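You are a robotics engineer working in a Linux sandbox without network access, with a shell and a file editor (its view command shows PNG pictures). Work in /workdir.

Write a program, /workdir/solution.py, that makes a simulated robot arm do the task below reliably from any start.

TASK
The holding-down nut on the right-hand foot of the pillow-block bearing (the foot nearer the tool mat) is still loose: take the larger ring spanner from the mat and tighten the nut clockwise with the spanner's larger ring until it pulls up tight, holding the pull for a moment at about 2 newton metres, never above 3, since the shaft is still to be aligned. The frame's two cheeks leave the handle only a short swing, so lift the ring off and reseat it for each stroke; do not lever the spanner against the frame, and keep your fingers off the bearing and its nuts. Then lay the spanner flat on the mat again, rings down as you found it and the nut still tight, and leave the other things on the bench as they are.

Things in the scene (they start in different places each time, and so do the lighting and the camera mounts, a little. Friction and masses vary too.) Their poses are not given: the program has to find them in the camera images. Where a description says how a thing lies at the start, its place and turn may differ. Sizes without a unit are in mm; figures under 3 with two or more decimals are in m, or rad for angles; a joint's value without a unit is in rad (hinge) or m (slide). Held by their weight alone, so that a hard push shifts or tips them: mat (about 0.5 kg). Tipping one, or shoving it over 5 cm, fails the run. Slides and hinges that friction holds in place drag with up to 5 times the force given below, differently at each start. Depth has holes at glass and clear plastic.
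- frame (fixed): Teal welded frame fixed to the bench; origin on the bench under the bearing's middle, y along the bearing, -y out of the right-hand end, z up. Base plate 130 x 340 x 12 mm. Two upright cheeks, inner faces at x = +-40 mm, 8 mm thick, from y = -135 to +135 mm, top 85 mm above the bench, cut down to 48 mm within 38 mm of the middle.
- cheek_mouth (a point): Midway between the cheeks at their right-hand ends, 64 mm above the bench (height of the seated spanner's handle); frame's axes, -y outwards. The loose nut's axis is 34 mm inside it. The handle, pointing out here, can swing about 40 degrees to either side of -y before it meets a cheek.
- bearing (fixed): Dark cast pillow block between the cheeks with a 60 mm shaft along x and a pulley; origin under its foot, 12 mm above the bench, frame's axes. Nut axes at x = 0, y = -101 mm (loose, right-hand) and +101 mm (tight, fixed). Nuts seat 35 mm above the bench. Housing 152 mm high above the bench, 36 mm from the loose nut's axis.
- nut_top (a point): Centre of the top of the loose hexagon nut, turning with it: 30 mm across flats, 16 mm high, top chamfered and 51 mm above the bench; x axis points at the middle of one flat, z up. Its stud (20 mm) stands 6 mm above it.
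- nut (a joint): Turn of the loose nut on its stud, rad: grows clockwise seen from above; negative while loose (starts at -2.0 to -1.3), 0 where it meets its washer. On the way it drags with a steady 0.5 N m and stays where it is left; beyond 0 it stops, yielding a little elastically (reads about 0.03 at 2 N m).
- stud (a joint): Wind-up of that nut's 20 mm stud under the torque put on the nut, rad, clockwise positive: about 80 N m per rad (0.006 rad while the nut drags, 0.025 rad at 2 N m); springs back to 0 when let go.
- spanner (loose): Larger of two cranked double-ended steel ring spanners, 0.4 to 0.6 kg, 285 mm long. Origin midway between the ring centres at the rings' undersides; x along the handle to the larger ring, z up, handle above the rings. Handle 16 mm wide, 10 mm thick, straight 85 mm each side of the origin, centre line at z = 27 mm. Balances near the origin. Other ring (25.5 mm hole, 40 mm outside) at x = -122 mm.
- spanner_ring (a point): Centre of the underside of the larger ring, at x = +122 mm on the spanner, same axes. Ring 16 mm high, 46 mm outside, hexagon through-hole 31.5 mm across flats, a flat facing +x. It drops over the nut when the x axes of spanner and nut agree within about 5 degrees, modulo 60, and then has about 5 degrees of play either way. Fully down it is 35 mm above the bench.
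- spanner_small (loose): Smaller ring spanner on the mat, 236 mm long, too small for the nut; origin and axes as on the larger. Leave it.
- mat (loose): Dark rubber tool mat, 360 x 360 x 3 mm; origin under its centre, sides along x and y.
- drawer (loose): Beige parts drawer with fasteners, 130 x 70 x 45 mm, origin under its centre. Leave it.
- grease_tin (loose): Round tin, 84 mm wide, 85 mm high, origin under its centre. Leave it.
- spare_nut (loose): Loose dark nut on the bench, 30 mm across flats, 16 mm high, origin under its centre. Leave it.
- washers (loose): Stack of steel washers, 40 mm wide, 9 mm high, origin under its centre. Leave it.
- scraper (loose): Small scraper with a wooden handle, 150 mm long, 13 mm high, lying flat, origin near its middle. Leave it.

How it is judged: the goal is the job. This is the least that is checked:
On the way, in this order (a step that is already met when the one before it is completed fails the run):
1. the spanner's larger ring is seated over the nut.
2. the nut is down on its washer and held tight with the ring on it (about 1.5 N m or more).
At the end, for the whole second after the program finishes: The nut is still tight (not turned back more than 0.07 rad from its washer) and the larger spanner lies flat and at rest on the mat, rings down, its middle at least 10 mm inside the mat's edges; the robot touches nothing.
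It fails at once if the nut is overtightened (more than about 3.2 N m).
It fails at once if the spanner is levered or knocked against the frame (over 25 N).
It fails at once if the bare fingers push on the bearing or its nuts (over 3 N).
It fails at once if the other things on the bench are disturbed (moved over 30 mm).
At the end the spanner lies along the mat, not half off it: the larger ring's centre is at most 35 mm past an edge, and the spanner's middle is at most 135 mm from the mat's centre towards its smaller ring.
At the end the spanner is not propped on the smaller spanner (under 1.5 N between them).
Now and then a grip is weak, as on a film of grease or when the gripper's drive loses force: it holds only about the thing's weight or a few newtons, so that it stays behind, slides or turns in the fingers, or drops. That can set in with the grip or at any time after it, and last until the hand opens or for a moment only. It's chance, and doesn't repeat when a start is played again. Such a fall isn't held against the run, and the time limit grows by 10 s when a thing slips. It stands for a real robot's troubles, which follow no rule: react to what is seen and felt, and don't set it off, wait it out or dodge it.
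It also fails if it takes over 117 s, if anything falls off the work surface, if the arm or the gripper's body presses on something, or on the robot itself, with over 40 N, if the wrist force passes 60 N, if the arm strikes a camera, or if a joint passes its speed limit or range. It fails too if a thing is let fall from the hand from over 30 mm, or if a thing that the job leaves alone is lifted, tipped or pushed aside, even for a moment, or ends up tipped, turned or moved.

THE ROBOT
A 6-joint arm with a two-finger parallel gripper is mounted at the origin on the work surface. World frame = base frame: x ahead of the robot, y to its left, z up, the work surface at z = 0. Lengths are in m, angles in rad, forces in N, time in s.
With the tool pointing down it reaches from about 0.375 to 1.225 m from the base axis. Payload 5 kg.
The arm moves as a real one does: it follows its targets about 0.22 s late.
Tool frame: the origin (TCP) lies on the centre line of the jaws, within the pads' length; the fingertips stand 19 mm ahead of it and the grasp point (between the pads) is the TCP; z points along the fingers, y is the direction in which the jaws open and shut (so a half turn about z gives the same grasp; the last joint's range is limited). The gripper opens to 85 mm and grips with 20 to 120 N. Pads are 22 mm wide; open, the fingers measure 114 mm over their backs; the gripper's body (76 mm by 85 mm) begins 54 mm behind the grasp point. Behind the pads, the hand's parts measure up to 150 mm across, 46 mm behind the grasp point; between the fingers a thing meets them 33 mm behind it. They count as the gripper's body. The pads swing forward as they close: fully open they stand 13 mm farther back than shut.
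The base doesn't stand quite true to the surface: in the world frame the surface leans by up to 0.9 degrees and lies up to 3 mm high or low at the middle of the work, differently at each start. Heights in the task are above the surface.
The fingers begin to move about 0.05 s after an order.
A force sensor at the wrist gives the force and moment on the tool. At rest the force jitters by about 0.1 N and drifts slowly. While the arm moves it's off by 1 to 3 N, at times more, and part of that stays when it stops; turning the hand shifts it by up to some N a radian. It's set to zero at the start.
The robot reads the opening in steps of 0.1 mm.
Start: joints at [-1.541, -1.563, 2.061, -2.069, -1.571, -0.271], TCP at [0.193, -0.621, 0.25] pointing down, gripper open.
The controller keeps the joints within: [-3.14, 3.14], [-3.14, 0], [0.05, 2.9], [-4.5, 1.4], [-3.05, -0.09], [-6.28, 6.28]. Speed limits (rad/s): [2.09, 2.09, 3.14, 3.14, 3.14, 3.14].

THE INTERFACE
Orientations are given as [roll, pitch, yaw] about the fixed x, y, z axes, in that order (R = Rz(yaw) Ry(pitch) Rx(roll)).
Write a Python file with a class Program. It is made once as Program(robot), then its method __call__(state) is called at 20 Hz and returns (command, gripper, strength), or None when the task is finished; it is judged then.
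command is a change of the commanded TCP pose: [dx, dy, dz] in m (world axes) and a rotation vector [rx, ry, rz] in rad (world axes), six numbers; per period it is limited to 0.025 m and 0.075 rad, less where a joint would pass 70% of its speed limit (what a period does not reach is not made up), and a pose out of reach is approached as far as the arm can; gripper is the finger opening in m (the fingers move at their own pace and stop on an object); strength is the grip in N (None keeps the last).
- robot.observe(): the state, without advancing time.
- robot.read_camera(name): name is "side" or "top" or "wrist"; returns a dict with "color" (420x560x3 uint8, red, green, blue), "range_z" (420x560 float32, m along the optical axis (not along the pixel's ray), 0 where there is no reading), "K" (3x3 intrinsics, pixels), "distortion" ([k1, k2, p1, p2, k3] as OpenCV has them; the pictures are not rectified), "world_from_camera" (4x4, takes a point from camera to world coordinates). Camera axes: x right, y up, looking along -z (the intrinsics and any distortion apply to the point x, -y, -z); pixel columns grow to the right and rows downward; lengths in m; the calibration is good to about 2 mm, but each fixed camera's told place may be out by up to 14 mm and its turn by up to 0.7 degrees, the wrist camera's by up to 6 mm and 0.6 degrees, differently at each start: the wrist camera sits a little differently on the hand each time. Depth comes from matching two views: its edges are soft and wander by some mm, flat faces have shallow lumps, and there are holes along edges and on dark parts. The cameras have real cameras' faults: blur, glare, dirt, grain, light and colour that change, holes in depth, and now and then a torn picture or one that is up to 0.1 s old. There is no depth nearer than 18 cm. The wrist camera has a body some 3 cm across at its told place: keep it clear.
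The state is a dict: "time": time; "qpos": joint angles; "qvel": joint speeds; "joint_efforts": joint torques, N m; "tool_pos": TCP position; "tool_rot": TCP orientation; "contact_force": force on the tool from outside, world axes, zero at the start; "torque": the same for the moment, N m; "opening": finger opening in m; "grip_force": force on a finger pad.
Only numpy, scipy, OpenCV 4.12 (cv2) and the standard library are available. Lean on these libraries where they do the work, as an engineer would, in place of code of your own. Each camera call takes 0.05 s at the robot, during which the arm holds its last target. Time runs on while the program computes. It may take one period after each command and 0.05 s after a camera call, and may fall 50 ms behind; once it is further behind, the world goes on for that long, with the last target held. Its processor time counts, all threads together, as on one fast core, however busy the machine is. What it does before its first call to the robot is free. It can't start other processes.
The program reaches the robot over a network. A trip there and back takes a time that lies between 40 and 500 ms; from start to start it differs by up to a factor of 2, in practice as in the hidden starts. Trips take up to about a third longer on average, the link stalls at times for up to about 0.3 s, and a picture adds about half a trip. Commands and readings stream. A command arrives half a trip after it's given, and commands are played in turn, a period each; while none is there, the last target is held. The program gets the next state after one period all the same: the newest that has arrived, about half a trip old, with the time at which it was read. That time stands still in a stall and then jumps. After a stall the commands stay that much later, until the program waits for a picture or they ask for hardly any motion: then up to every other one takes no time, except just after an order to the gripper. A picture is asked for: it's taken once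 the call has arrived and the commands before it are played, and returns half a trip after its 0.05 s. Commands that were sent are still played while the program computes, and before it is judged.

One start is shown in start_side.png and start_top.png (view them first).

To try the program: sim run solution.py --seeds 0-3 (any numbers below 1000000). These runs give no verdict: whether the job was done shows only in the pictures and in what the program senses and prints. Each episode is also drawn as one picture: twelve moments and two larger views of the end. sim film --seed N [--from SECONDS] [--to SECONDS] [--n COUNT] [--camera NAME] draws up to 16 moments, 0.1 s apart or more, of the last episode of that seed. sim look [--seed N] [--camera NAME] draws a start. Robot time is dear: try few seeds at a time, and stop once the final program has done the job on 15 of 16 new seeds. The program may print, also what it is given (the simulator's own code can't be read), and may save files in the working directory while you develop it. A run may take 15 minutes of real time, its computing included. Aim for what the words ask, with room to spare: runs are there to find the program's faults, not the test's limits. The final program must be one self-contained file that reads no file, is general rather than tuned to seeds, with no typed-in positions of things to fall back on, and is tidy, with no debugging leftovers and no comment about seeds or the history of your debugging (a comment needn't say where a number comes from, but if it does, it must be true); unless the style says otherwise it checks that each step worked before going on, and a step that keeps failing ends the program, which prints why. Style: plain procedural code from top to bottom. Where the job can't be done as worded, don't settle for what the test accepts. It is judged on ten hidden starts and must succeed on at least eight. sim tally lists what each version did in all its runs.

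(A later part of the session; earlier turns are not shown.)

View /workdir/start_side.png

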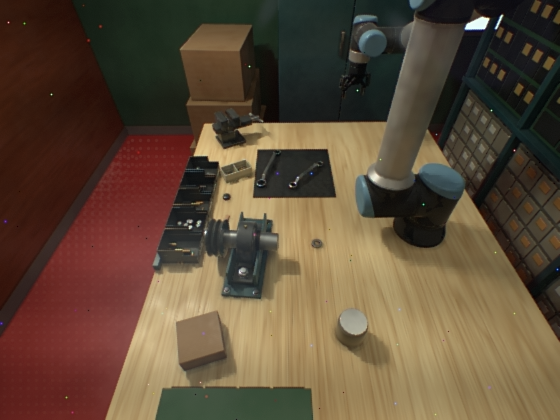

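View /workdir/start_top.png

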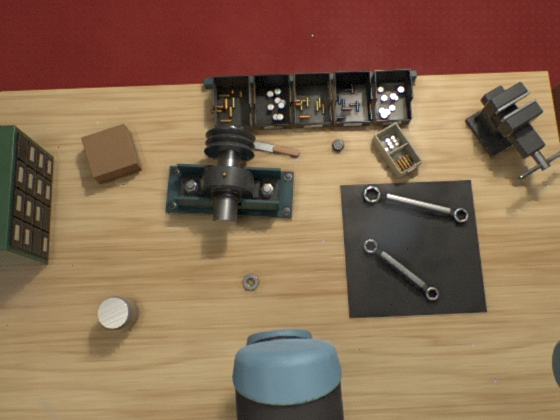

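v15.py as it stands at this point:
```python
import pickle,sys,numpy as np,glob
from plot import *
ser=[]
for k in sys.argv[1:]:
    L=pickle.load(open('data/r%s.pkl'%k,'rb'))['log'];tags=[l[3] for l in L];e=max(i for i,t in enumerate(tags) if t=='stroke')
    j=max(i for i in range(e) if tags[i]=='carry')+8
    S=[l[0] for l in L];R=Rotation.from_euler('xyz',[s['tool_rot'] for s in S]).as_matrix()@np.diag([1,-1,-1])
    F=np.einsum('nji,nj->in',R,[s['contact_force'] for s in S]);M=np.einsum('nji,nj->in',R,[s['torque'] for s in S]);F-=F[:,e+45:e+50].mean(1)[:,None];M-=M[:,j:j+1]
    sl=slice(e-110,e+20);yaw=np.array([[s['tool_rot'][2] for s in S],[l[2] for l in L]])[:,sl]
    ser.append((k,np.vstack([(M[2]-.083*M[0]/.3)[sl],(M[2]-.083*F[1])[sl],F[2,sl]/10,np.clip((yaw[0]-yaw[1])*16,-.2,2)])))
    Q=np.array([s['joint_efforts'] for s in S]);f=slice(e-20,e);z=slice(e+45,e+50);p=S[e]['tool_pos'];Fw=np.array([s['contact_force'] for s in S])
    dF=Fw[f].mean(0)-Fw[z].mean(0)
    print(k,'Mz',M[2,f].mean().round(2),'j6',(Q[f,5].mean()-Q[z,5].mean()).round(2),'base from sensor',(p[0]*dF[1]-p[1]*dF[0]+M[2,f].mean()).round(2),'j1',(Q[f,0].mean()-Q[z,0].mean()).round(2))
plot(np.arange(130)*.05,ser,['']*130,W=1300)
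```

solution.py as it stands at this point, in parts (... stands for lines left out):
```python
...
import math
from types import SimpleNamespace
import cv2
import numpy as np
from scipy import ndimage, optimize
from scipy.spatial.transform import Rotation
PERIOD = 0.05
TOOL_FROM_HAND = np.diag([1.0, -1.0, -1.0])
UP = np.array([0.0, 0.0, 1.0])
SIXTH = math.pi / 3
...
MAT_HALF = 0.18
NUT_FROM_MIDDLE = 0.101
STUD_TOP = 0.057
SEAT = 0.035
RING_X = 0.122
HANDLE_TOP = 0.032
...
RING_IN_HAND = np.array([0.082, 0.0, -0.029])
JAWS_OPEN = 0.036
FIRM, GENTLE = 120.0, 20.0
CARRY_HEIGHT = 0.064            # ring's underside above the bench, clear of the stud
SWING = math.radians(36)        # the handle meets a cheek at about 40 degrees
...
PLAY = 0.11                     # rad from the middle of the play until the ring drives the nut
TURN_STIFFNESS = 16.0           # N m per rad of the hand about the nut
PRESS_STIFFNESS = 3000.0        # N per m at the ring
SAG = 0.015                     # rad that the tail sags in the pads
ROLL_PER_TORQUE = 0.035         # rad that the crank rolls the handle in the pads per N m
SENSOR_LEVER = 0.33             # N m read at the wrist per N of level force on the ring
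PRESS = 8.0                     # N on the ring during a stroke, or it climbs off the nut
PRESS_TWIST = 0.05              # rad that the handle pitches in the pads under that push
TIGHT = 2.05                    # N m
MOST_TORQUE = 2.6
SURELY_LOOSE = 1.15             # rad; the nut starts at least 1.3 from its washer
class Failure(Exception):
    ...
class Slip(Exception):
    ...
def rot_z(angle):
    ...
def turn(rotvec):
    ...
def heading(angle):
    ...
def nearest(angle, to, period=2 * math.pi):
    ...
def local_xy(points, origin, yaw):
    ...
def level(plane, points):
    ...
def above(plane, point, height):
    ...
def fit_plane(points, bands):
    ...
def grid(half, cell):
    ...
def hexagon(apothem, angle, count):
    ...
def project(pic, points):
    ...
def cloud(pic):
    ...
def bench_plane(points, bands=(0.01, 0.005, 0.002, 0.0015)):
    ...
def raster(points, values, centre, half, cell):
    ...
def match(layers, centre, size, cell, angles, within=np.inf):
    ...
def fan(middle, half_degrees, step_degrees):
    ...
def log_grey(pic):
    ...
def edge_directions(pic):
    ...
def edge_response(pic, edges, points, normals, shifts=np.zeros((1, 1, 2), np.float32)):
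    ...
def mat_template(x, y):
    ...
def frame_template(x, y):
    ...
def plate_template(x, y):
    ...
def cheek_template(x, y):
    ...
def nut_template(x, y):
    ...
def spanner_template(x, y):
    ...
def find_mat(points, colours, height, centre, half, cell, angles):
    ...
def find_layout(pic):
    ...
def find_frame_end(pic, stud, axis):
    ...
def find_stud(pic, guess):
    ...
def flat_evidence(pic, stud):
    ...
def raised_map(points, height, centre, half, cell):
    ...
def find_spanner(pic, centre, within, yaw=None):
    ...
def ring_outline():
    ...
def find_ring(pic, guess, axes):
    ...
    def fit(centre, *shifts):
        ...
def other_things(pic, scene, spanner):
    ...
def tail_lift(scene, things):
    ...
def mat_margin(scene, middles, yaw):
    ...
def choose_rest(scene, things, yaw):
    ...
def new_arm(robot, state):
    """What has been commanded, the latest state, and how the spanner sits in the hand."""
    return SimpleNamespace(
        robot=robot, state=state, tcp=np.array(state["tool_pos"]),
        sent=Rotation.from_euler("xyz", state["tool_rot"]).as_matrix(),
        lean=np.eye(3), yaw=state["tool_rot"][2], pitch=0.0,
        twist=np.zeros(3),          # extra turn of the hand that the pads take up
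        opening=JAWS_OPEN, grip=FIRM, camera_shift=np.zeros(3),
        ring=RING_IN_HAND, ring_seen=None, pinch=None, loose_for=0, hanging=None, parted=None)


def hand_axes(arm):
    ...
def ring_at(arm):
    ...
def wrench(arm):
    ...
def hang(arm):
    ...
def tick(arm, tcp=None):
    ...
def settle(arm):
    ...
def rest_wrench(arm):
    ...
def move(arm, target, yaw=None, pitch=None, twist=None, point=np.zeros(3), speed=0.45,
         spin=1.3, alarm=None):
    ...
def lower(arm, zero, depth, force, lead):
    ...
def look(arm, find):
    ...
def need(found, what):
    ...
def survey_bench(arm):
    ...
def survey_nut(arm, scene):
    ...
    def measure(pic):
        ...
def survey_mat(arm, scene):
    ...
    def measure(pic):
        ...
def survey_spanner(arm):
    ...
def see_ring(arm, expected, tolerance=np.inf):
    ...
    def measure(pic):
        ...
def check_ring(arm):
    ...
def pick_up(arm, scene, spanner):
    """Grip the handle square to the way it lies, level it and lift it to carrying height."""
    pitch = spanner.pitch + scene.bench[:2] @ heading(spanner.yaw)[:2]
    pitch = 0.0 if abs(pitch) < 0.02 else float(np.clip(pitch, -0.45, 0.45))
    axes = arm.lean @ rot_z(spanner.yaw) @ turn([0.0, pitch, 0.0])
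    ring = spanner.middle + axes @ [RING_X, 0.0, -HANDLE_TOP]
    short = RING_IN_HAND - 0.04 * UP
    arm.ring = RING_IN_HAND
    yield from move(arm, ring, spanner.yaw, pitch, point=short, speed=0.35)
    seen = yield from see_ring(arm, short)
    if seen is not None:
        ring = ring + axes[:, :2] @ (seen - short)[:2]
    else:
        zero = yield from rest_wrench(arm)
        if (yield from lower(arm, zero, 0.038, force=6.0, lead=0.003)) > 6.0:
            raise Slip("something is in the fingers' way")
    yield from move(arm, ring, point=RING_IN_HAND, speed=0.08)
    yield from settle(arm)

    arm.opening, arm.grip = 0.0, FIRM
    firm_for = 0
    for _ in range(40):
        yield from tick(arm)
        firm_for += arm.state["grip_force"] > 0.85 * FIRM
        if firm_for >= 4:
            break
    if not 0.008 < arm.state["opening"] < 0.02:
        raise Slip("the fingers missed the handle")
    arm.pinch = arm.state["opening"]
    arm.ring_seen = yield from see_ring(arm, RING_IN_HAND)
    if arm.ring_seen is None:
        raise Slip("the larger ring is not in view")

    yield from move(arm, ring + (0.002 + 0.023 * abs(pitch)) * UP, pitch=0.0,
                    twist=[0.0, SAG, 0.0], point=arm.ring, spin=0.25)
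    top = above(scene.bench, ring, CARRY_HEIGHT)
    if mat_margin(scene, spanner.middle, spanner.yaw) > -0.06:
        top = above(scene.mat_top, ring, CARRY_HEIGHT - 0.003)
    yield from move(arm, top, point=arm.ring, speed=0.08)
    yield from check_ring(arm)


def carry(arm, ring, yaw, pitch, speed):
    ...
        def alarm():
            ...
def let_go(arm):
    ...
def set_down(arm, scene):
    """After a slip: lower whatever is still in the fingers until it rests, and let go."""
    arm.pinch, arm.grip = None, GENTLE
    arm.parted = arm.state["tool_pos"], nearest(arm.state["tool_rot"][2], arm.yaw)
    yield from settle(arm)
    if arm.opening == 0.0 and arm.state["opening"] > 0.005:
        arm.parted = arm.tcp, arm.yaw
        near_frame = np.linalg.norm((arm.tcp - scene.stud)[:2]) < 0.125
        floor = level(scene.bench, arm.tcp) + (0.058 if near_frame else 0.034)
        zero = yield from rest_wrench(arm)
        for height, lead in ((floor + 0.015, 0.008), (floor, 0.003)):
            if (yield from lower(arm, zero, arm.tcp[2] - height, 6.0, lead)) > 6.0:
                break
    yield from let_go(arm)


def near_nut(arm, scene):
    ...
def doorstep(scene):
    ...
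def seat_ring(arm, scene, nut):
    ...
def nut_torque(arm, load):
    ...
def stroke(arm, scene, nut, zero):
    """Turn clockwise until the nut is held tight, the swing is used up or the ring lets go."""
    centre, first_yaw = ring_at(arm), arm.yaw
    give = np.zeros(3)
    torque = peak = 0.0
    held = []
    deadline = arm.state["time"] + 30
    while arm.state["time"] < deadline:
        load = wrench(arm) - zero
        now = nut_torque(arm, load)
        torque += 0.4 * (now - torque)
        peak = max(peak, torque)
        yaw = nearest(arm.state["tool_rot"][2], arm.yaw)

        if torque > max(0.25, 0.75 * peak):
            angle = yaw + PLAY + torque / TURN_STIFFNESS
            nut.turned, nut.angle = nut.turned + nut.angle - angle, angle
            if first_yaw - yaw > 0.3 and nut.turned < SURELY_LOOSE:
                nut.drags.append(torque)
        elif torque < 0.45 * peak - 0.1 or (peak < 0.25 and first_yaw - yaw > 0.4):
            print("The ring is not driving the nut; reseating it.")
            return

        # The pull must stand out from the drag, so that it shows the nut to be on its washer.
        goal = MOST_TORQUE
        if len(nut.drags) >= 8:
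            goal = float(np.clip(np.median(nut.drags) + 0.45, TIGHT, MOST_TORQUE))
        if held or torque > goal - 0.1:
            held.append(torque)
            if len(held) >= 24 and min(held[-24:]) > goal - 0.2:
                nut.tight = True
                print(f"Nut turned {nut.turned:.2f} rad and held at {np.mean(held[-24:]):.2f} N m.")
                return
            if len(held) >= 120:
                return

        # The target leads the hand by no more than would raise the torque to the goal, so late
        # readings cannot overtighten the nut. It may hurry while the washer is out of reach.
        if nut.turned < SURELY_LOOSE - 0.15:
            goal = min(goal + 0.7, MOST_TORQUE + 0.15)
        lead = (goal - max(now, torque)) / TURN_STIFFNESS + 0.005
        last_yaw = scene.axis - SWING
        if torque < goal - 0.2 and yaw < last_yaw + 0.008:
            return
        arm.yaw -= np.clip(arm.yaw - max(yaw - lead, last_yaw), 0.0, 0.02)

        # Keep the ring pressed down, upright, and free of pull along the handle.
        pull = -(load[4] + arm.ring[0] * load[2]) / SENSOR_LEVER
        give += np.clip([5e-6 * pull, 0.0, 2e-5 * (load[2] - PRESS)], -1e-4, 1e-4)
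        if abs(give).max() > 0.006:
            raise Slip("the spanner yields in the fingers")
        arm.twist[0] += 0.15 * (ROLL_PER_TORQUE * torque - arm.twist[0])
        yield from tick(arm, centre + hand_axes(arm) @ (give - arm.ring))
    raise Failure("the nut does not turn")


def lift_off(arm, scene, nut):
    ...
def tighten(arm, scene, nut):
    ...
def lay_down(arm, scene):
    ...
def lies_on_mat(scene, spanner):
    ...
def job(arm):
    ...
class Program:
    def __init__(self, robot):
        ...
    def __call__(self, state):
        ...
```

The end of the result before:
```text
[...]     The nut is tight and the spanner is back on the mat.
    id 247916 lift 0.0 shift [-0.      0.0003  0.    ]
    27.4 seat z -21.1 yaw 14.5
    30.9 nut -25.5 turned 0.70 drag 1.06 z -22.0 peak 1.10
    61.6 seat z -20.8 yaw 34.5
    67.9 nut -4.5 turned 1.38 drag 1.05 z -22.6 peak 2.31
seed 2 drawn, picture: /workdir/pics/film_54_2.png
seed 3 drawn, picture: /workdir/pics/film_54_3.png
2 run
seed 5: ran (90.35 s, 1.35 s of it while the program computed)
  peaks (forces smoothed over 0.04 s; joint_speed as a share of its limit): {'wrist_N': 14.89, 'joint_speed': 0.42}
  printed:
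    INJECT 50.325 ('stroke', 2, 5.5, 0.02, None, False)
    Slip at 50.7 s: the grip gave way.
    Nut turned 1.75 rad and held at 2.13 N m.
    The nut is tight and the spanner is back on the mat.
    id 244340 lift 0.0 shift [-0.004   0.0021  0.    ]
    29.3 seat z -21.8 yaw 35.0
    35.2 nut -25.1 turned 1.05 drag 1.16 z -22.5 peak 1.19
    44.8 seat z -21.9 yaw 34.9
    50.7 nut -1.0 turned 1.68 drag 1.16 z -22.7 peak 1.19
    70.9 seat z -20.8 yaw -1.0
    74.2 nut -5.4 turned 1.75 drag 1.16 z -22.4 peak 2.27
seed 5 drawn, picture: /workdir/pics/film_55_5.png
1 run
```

```bash
cd /workdir; for k in 237163 247916 244340; do echo == $k; sed -n '/set_down/,/> stroke/p' data/r$k.txt | grep -v match; done; python3 plot.py data/r237163.pkl 19 48; cp m.png m3.png; python3 plot.py data/r247916.pkl 33 58; cat > v18.py <<'E'
from solution import *
import pickle,sys
r=[]
for k,t0,t1 in zip(sys.argv[1::3],sys.argv[2::3],sys.argv[3::3]):
  for n,c in pickle.load(open('data/r%s.pkl'%k,'rb'))['pics']:
    if float(t0)<=float(n.split()[-1])<=float(t1):
        x=cv2.resize(c['color'][0:300,190:380,::-1],None,fx=1.5,fy=1.5,interpolation=cv2.INTER_CUBIC);cv2.putText(x,n,(0,15),0,.6,(0,255,0));r.append(x)
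while len(r)%6:r.append(x*0)
cv2.imwrite('m2.png',np.vstack([np.hstack(r[i:i+6]) for i in range(0,len(r),6)]))
E
python3 v18.py 237163 28 46 247916 36 56
```

View /workdir/m3.png

View /workdir/m.png

View /workdir/m2.png

```text
== 237163
23.0 > set_down
28.5 > survey_spanner
30.9 spanner namespace(middle=array([ 0.6531, -0.1651,  0.0375]), yaw=np.float64(1.709977583113469), pitch=-0.05075685440508655)
31.3 > pick_up
33.0 ring 0.72 [ 80.7   0.7 -71.4]
35.4 ring 0.70 [ 82.1   0.1 -31.1]
35.8 > set_down
36.8 > survey_spanner
39.0 spanner namespace(middle=array([ 0.6546, -0.1651,  0.0375]), yaw=np.float64(1.711317548284378), pitch=-0.04840548670412677)
39.4 > pick_up
41.1 ring 0.73 [ 80.1   0.4 -71.3]
43.3 ring 0.69 [ 81.9  -0.3 -30.9]
45.4 ring 0.68 [ 82.3   0.5 -31.6]
45.8 > seat_ring
45.8 > carry
46.1 > carry
47.7 ring 0.73 [ 81.9   0.5 -32.3]
51.7 > stroke
== 247916
34.2 > set_down
35.3 > survey_spanner
37.3 spanner namespace(middle=array([ 0.611 , -0.0086,  0.0585]), yaw=np.float64(1.449421091236597), pitch=-0.16618374975012226)
37.8 > pick_up
39.4 ring 0.67 [ 79.7   2.5 -78.2]
41.5 ring 0.62 [ 82.2   1.  -35.2]
43.7 ring 0.64 [ 81.9   3.  -35.2]
44.1 > seat_ring
44.1 > carry
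45.9 ring 0.57 [ 81.6   4.2 -30.8]
46.3 ring 0.58 [ 81.6   4.3 -30.9]
46.7 ring 0.58 [ 81.7   4.3 -31. ]
47.0 > set_down
48.7 > survey_spanner
50.7 spanner namespace(middle=array([0.6897, 0.0148, 0.0547]), yaw=np.float64(2.209233783132264), pitch=-0.12962218282871113)
51.1 > pick_up
52.7 ring 0.71 [ 80.6  -2.1 -70.6]
54.8 ring 0.71 [ 82.   -0.5 -29.7]
56.9 ring 0.78 [ 82.1   0.2 -30.1]
57.3 > seat_ring
57.3 > carry
57.7 ring 0.78 [ 82.3   0.2 -29.9]
61.6 > stroke
== 244340
50.7 > set_down
55.5 > survey_spanner
57.7 spanner namespace(middle=array([ 0.5884, -0.0917,  0.0465]), yaw=np.float64(1.37702086037512), pitch=-0.1449412349691221)
58.2 > pick_up
60.0 ring 0.67 [ 80.7   0.2 -68.9]
62.5 ring 0.65 [ 82.    0.2 -27.8]
64.8 ring 0.75 [ 81.8   0.7 -28.6]
65.2 > seat_ring
65.2 > carry
66.2 ring 0.78 [ 81.9   0.7 -28.7]
70.9 > stroke
```

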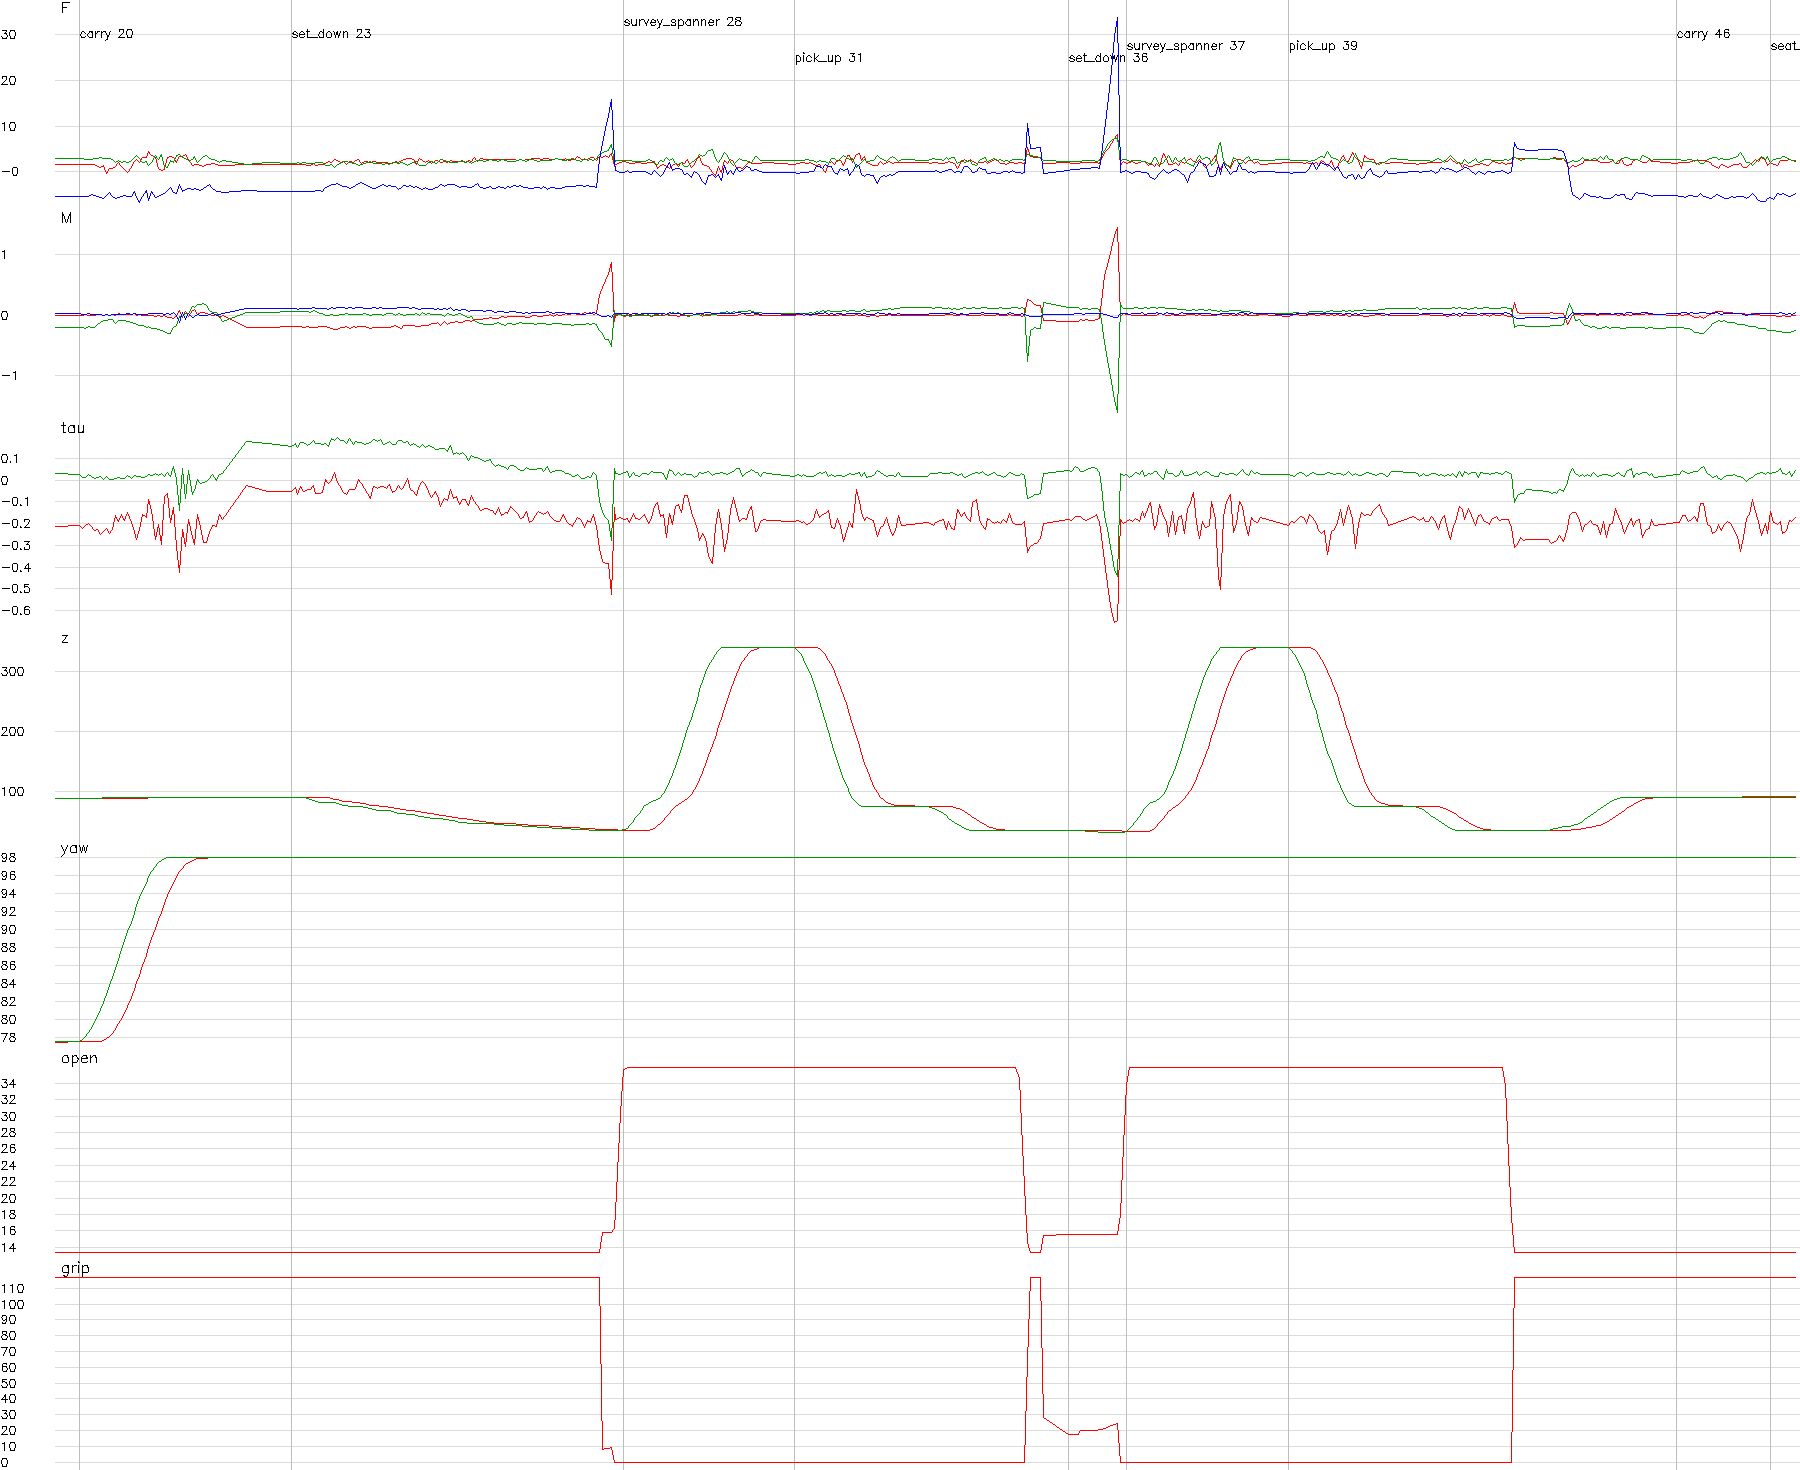

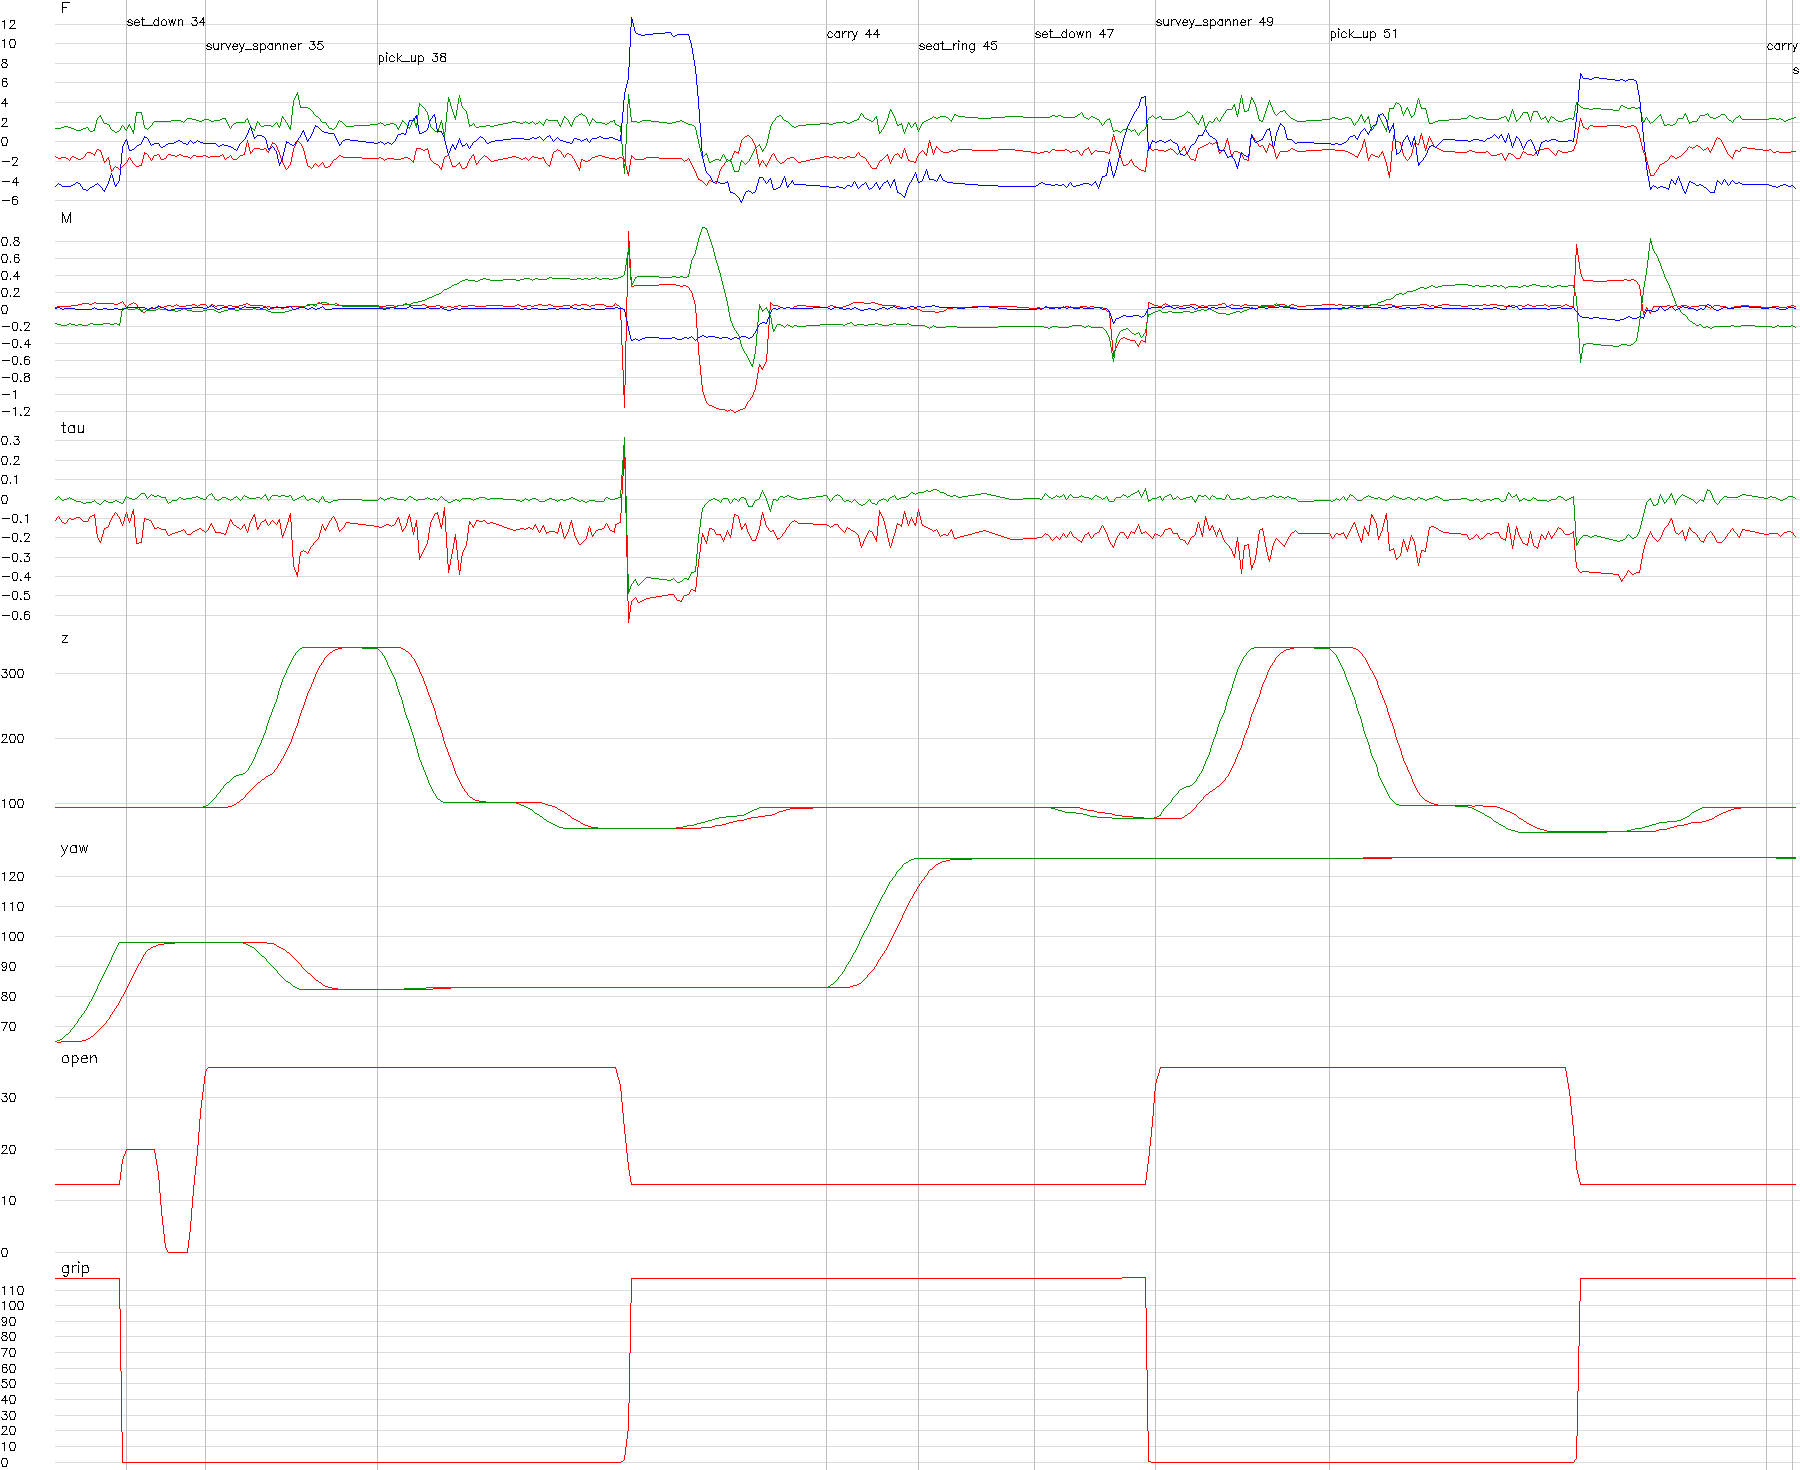

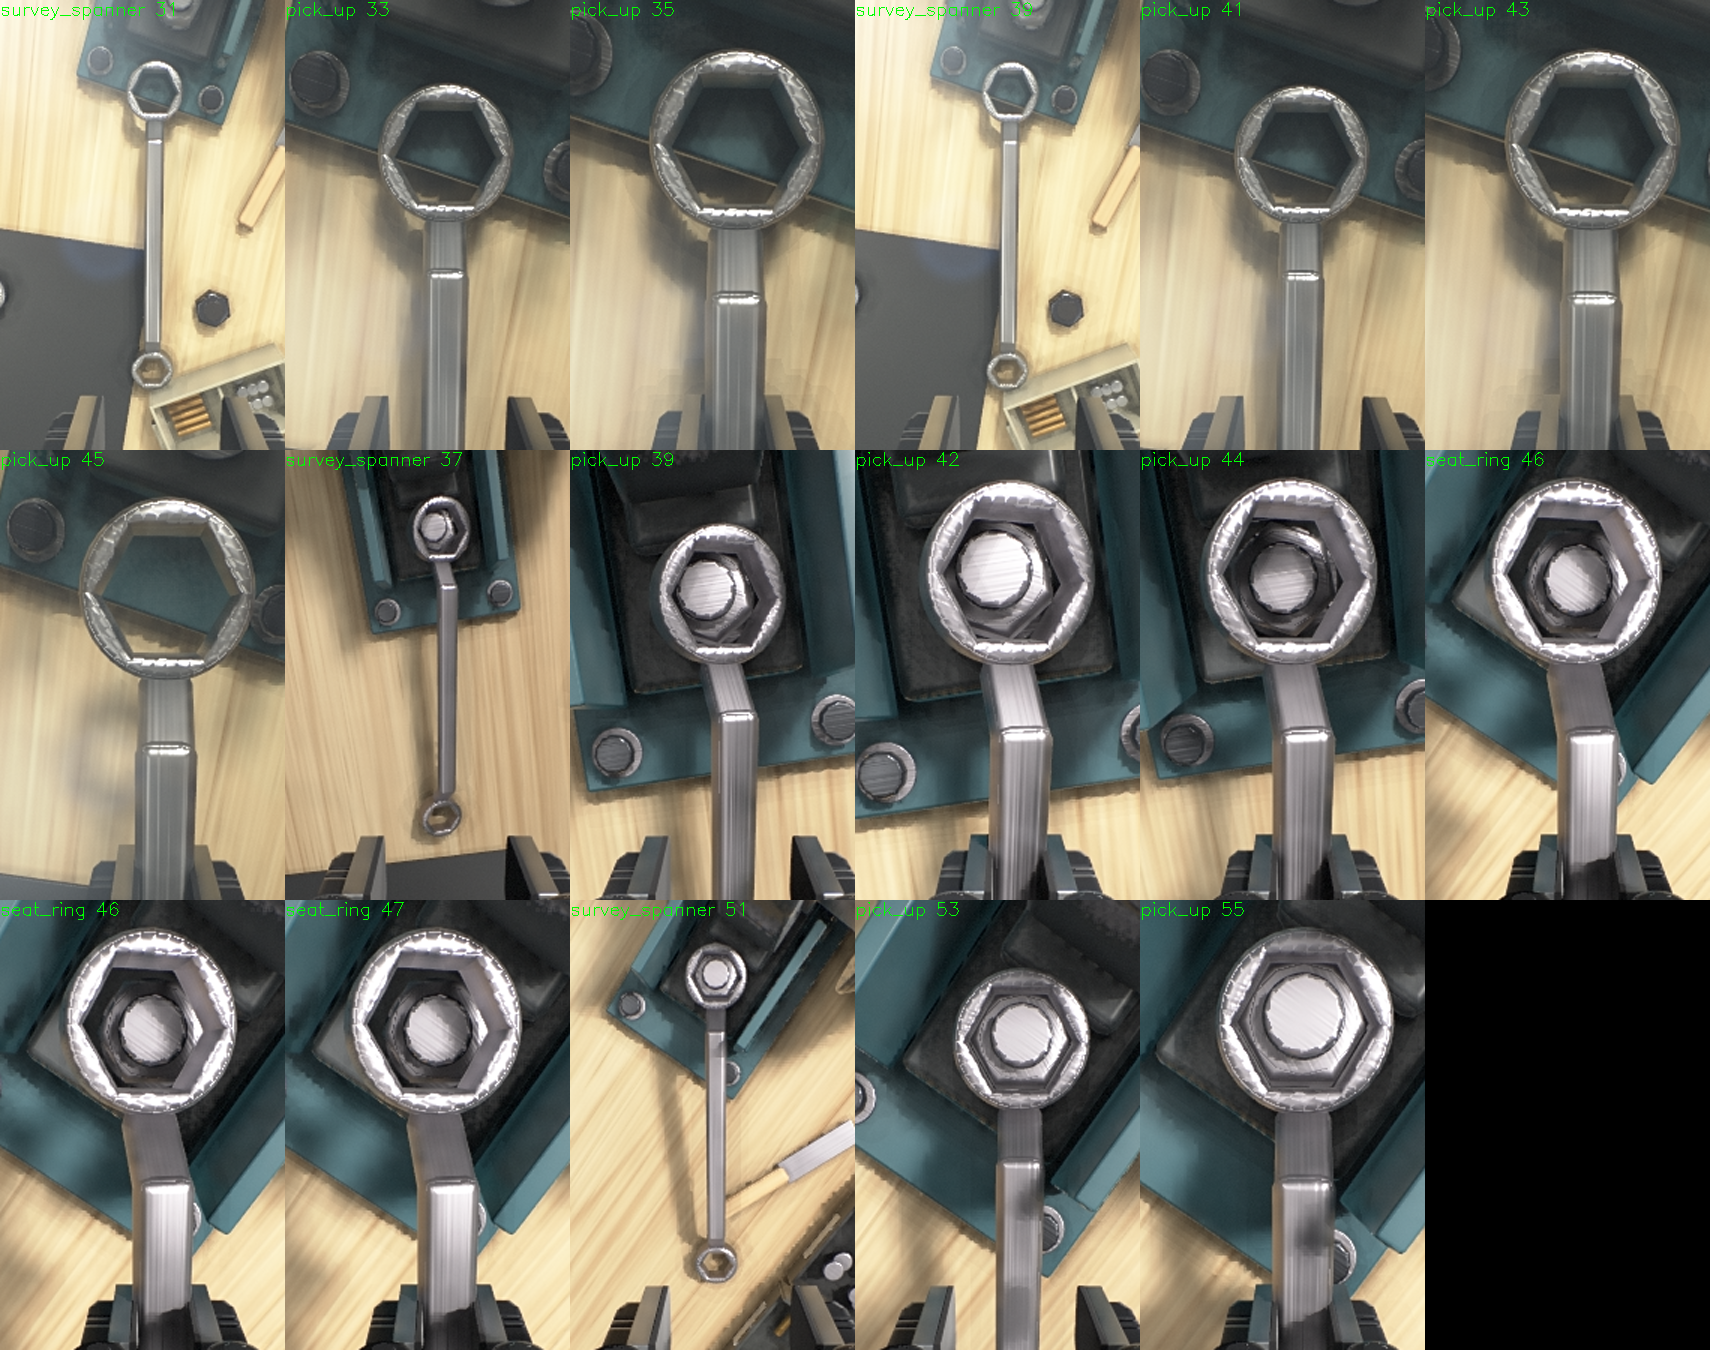

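```bash
cd /workdir; for f in data/r*.txt; do grep -B1 -A0 '> stroke' $f | grep ring | sed 's/.*ring//' | tr '\n' ' '; grep plate $f | cut -d' ' -f4; done; python3 - <<'E'
s=open('solution.py').read()
def rep(a,b):
    global s
    assert s.count(a)==1,a
    s=s.replace(a,b)
rep('''        zero = yield from rest_wrench(arm)

        push =''','''        if abs(arm.ring[1]) > 0.0025:
            raise Slip("the handle sits rolled in the fingers")
        zero = yield from rest_wrench(arm)

        push =''')
rep('''    arm.opening, arm.grip = 0.0, FIRM
''','''    arm.opening, arm.grip, arm.gripped_at = 0.0, FIRM, arm.tcp
''')
rep("hanging=None, parted=None)","hanging=None,\n        gripped_at=None, parted=None)")
rep('''(0.058 if near_frame else 0.034)
''','''(0.058 if near_frame else 0.034)
        if np.linalg.norm((arm.tcp - arm.gripped_at)[:2]) < 0.01:
            floor = arm.gripped_at[2] + 0.001
''')
rep('''last_yaw), 0.0, 0.02)
''','''last_yaw), 0.0, 0.02)
        if held and lead < 0:
            arm.yaw += 0.0005
''')
open('solution.py','w').write(s)
E
. mk.sh; mk "{251206:('pick_up',1,0,.0159,None,True),238955:('carry',1,.9,.02,.4,True),230724:('seat_ring',2,4.2,.0158,None,True),276274:('lay_down',1,1.9,.02,.4,True),258638:('lift_off',2,1.0,.0159,None,True)}"; sim run inj.py --seeds 10-14
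```

```text
 0.76 [ 81.6   0.3 -29.5]  0.75 [ 82.1   0.5 -29.8]  0.74 [ 82.1   0.5 -29.7] 0.92
0.78
0.90
0.78
0.85
0.87
0.69
0.71
 0.76 [ 82.3   0.8 -29.5]  0.76 [ 82.6   0.8 -29.3]  0.76 [ 82.6   0.8 -29.2] 0.92
0.79
0.91
0.76
0.76
0.88
0.66
0.67
 0.73 [ 81.9   0.5 -32.3]  0.71 [ 82.2   0.5 -32.8] 0.94
0.75
0.89
0.79
0.64
0.66
0.86
0.87
0.88
0.88
0.83
0.89
 0.81 [ 81.9   0.7 -28.3]  0.80 [ 82.    0.6 -28.3]  0.78 [ 81.9   0.7 -28.7] 0.91
0.74
0.88
0.75
0.66
0.67
0.68
0.68
0.81
0.83
 0.75 [ 82.    0.8 -27.4]  0.76 [ 82.3   0.8 -27.5] 0.92
0.75
0.87
0.79
0.67
0.75
0.72
0.72
 0.80 [ 82.2   0.5 -29. ]  0.79 [ 82.3   0.4 -29.2] 0.90
0.76
0.89
0.07
0.58
0.60
0.71
0.72
 0.77 [ 81.8   1.5 -33.4]  0.76 [ 82.    1.4 -33.8] 0.93
0.71
0.89
0.68
0.62
0.65
0.70
0.72
 0.78 [ 81.8   1.1 -31.1]  0.78 [ 82.3   0.2 -29.9] 0.88
0.78
0.89
0.78
0.65
0.67
0.64
0.68
0.67
0.69
0.86
0.88
 0.75 [ 82.5   1.3 -32.3]  0.74 [ 82.5   1.2 -32.2] 0.94
0.77
0.88
0.80
0.83
0.89
0.73
0.74
 0.77 [ 82.    0.8 -30.7]  0.76 [ 82.3   0.7 -31.3] 0.89
0.76
0.87
0.75
0.83
0.90
0.36
0.36
0.37
0.36
0.35
0.36
0.58
0.56
0.71
0.71
 0.76 [ 81.6   1.2 -31.4]  0.75 [ 81.7   1.  -31.6] 0.92
0.77
0.89
0.78
0.75
0.77
0.70
0.72
seed 10: ran (83.27 s, 0.97 s of it while the program computed)
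  peaks (forces smoothed over 0.04 s; joint_speed as a share of its limit): {'wrist_N': 14.14, 'joint_speed': 0.43}
  printed:
    INJECT 17.375 ('pick_up', 1, 0, 0.0159, None, True)
    Slip at 21.0 s: the ring has moved in the hand.
    Nut turned 1.61 rad and held at 2.16 N m.
    The nut is tight and the spanner is back on the mat.
    id 251206 lift 0.0 shift [ 0.0036 -0.0039  0.    ]
    44.5 seat z -21.1 yaw 27.0
    49.5 nut -25.2 turned 0.91 drag 1.12 z -21.8 peak 1.18
    58.8 seat z -21.1 yaw 34.8
    67.0 nut -5.0 turned 1.61 drag 1.12 z -22.4 peak 2.25
seed 11: ran (78.48 s, 0.93 s of it while the program computed)
  peaks (forces smoothed over 0.04 s; joint_speed as a share of its limit): {'wrist_N': 14.49, 'joint_speed': 0.46}
  printed:
    INJECT 21.9417 ('carry', 1, 0.9, 0.02, 0.4, True)
    Slip at 22.8 s: the grip gave way.
    Nut turned 1.44 rad and held at 1.98 N m.
    The nut is tight and the spanner is back on the mat.
    id 238955 lift 0.0 shift [0.005  0.0021 0.    ]
    41.0 seat z -19.7 yaw 16.0
    45.2 nut -25.4 turned 0.72 drag 1.07 z -20.0 peak 1.12
    54.6 seat z -19.8 yaw 34.6
    61.5 nut -6.4 turned 1.44 drag 1.06 z -20.7 peak 2.19
seed 12: ran (97.22 s, 1.2 s of it while the program computed)
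  peaks (forces smoothed over 0.04 s; joint_speed as a share of its limit): {'wrist_N': 17.1, 'joint_speed': 0.43}
  printed:
    INJECT 34.7083 ('seat_ring', 2, 4.2, 0.0158, None, True)
    The ring is not driving the nut; reseating it.
    Slip at 41.5 s: the ring has moved in the hand.
    Nut turned 1.95 rad and held at 1.99 N m.
    The nut is tight and the spanner is back on the mat.
    id 230724 lift 0.0 shift [-0.0019 -0.0001  0.    ]
    26.7 seat z -20.8 yaw -17.0
    28.1 nut -25.8 turned 0.15 drag 0.97 z -21.6 peak 0.99
    36.7 seat z -16.4 yaw 34.2
    38.1 nut 34.2 turned 0.15 drag 0.97 z -19.2 peak 0.07
    59.1 seat z -20.8 yaw 34.2
    64.3 nut -25.5 turned 1.20 drag 1.07 z -21.7 peak 1.13
    73.5 seat z -20.8 yaw 34.5
    81.9 nut -8.6 turned 1.95 drag 1.07 z -21.9 peak 2.03
seed 13: ran (86.73 s, 1.23 s of it while the program computed)
  peaks (forces smoothed over 0.04 s; joint_speed as a share of its limit): {'wrist_N': 16.67, 'joint_speed': 0.43}
  printed:
    Nut turned 1.63 rad and held at 2.05 N m.
    INJECT 51.1167 ('lay_down', 1, 1.9, 0.02, 0.4, True)
    Slip at 52.0 s: the grip gave way.
    Slip at 66.3 s: the larger ring is not in view.
    The nut is tight and the spanner is back on the mat.
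    id 276274 lift 0.0 shift [0.0001 0.0034 0.    ]
    26.8 seat z -19.8 yaw 28.5
    31.2 nut -26.0 turned 0.95 drag 0.94 z -20.5 peak 0.97
    40.1 seat z -19.9 yaw 34.0
    46.5 nut -5.0 turned 1.63 drag 0.94 z -21.0 peak 2.21
seed 14: ran (77.05 s, 1.39 s of it while the program computed)
  peaks (forces smoothed over 0.04 s; joint_speed as a share of its limit): {'wrist_N': 15.7, 'joint_speed': 0.43}
  printed:
    Nut turned 1.53 rad and held at 2.03 N m.
    INJECT 48.2167 ('lift_off', 2, 1.0, 0.0159, None, True)
    Slip at 50.6 s: the ring has moved in the hand.
    The nut is tight and the spanner is back on the mat.
    id 258638 lift 0.0 shift [0.0027 0.0015 0.    ]
    27.9 seat z -20.7 yaw 20.5
    31.8 nut -25.7 turned 0.81 drag 1.04 z -21.4 peak 1.08
    40.4 seat z -20.7 yaw 34.3
    47.2 nut -7.2 turned 1.53 drag 1.03 z -21.8 peak 2.09
seed 10 drawn, picture: /workdir/pics/film_60_10.png
seed 11 drawn, picture: /workdir/pics/film_60_11.png
seed 12 drawn, picture: /workdir/pics/film_60_12.png
seed 13 drawn, picture: /workdir/pics/film_60_13.png
seed 14 drawn, picture: /workdir/pics/film_60_14.png
5 run
```

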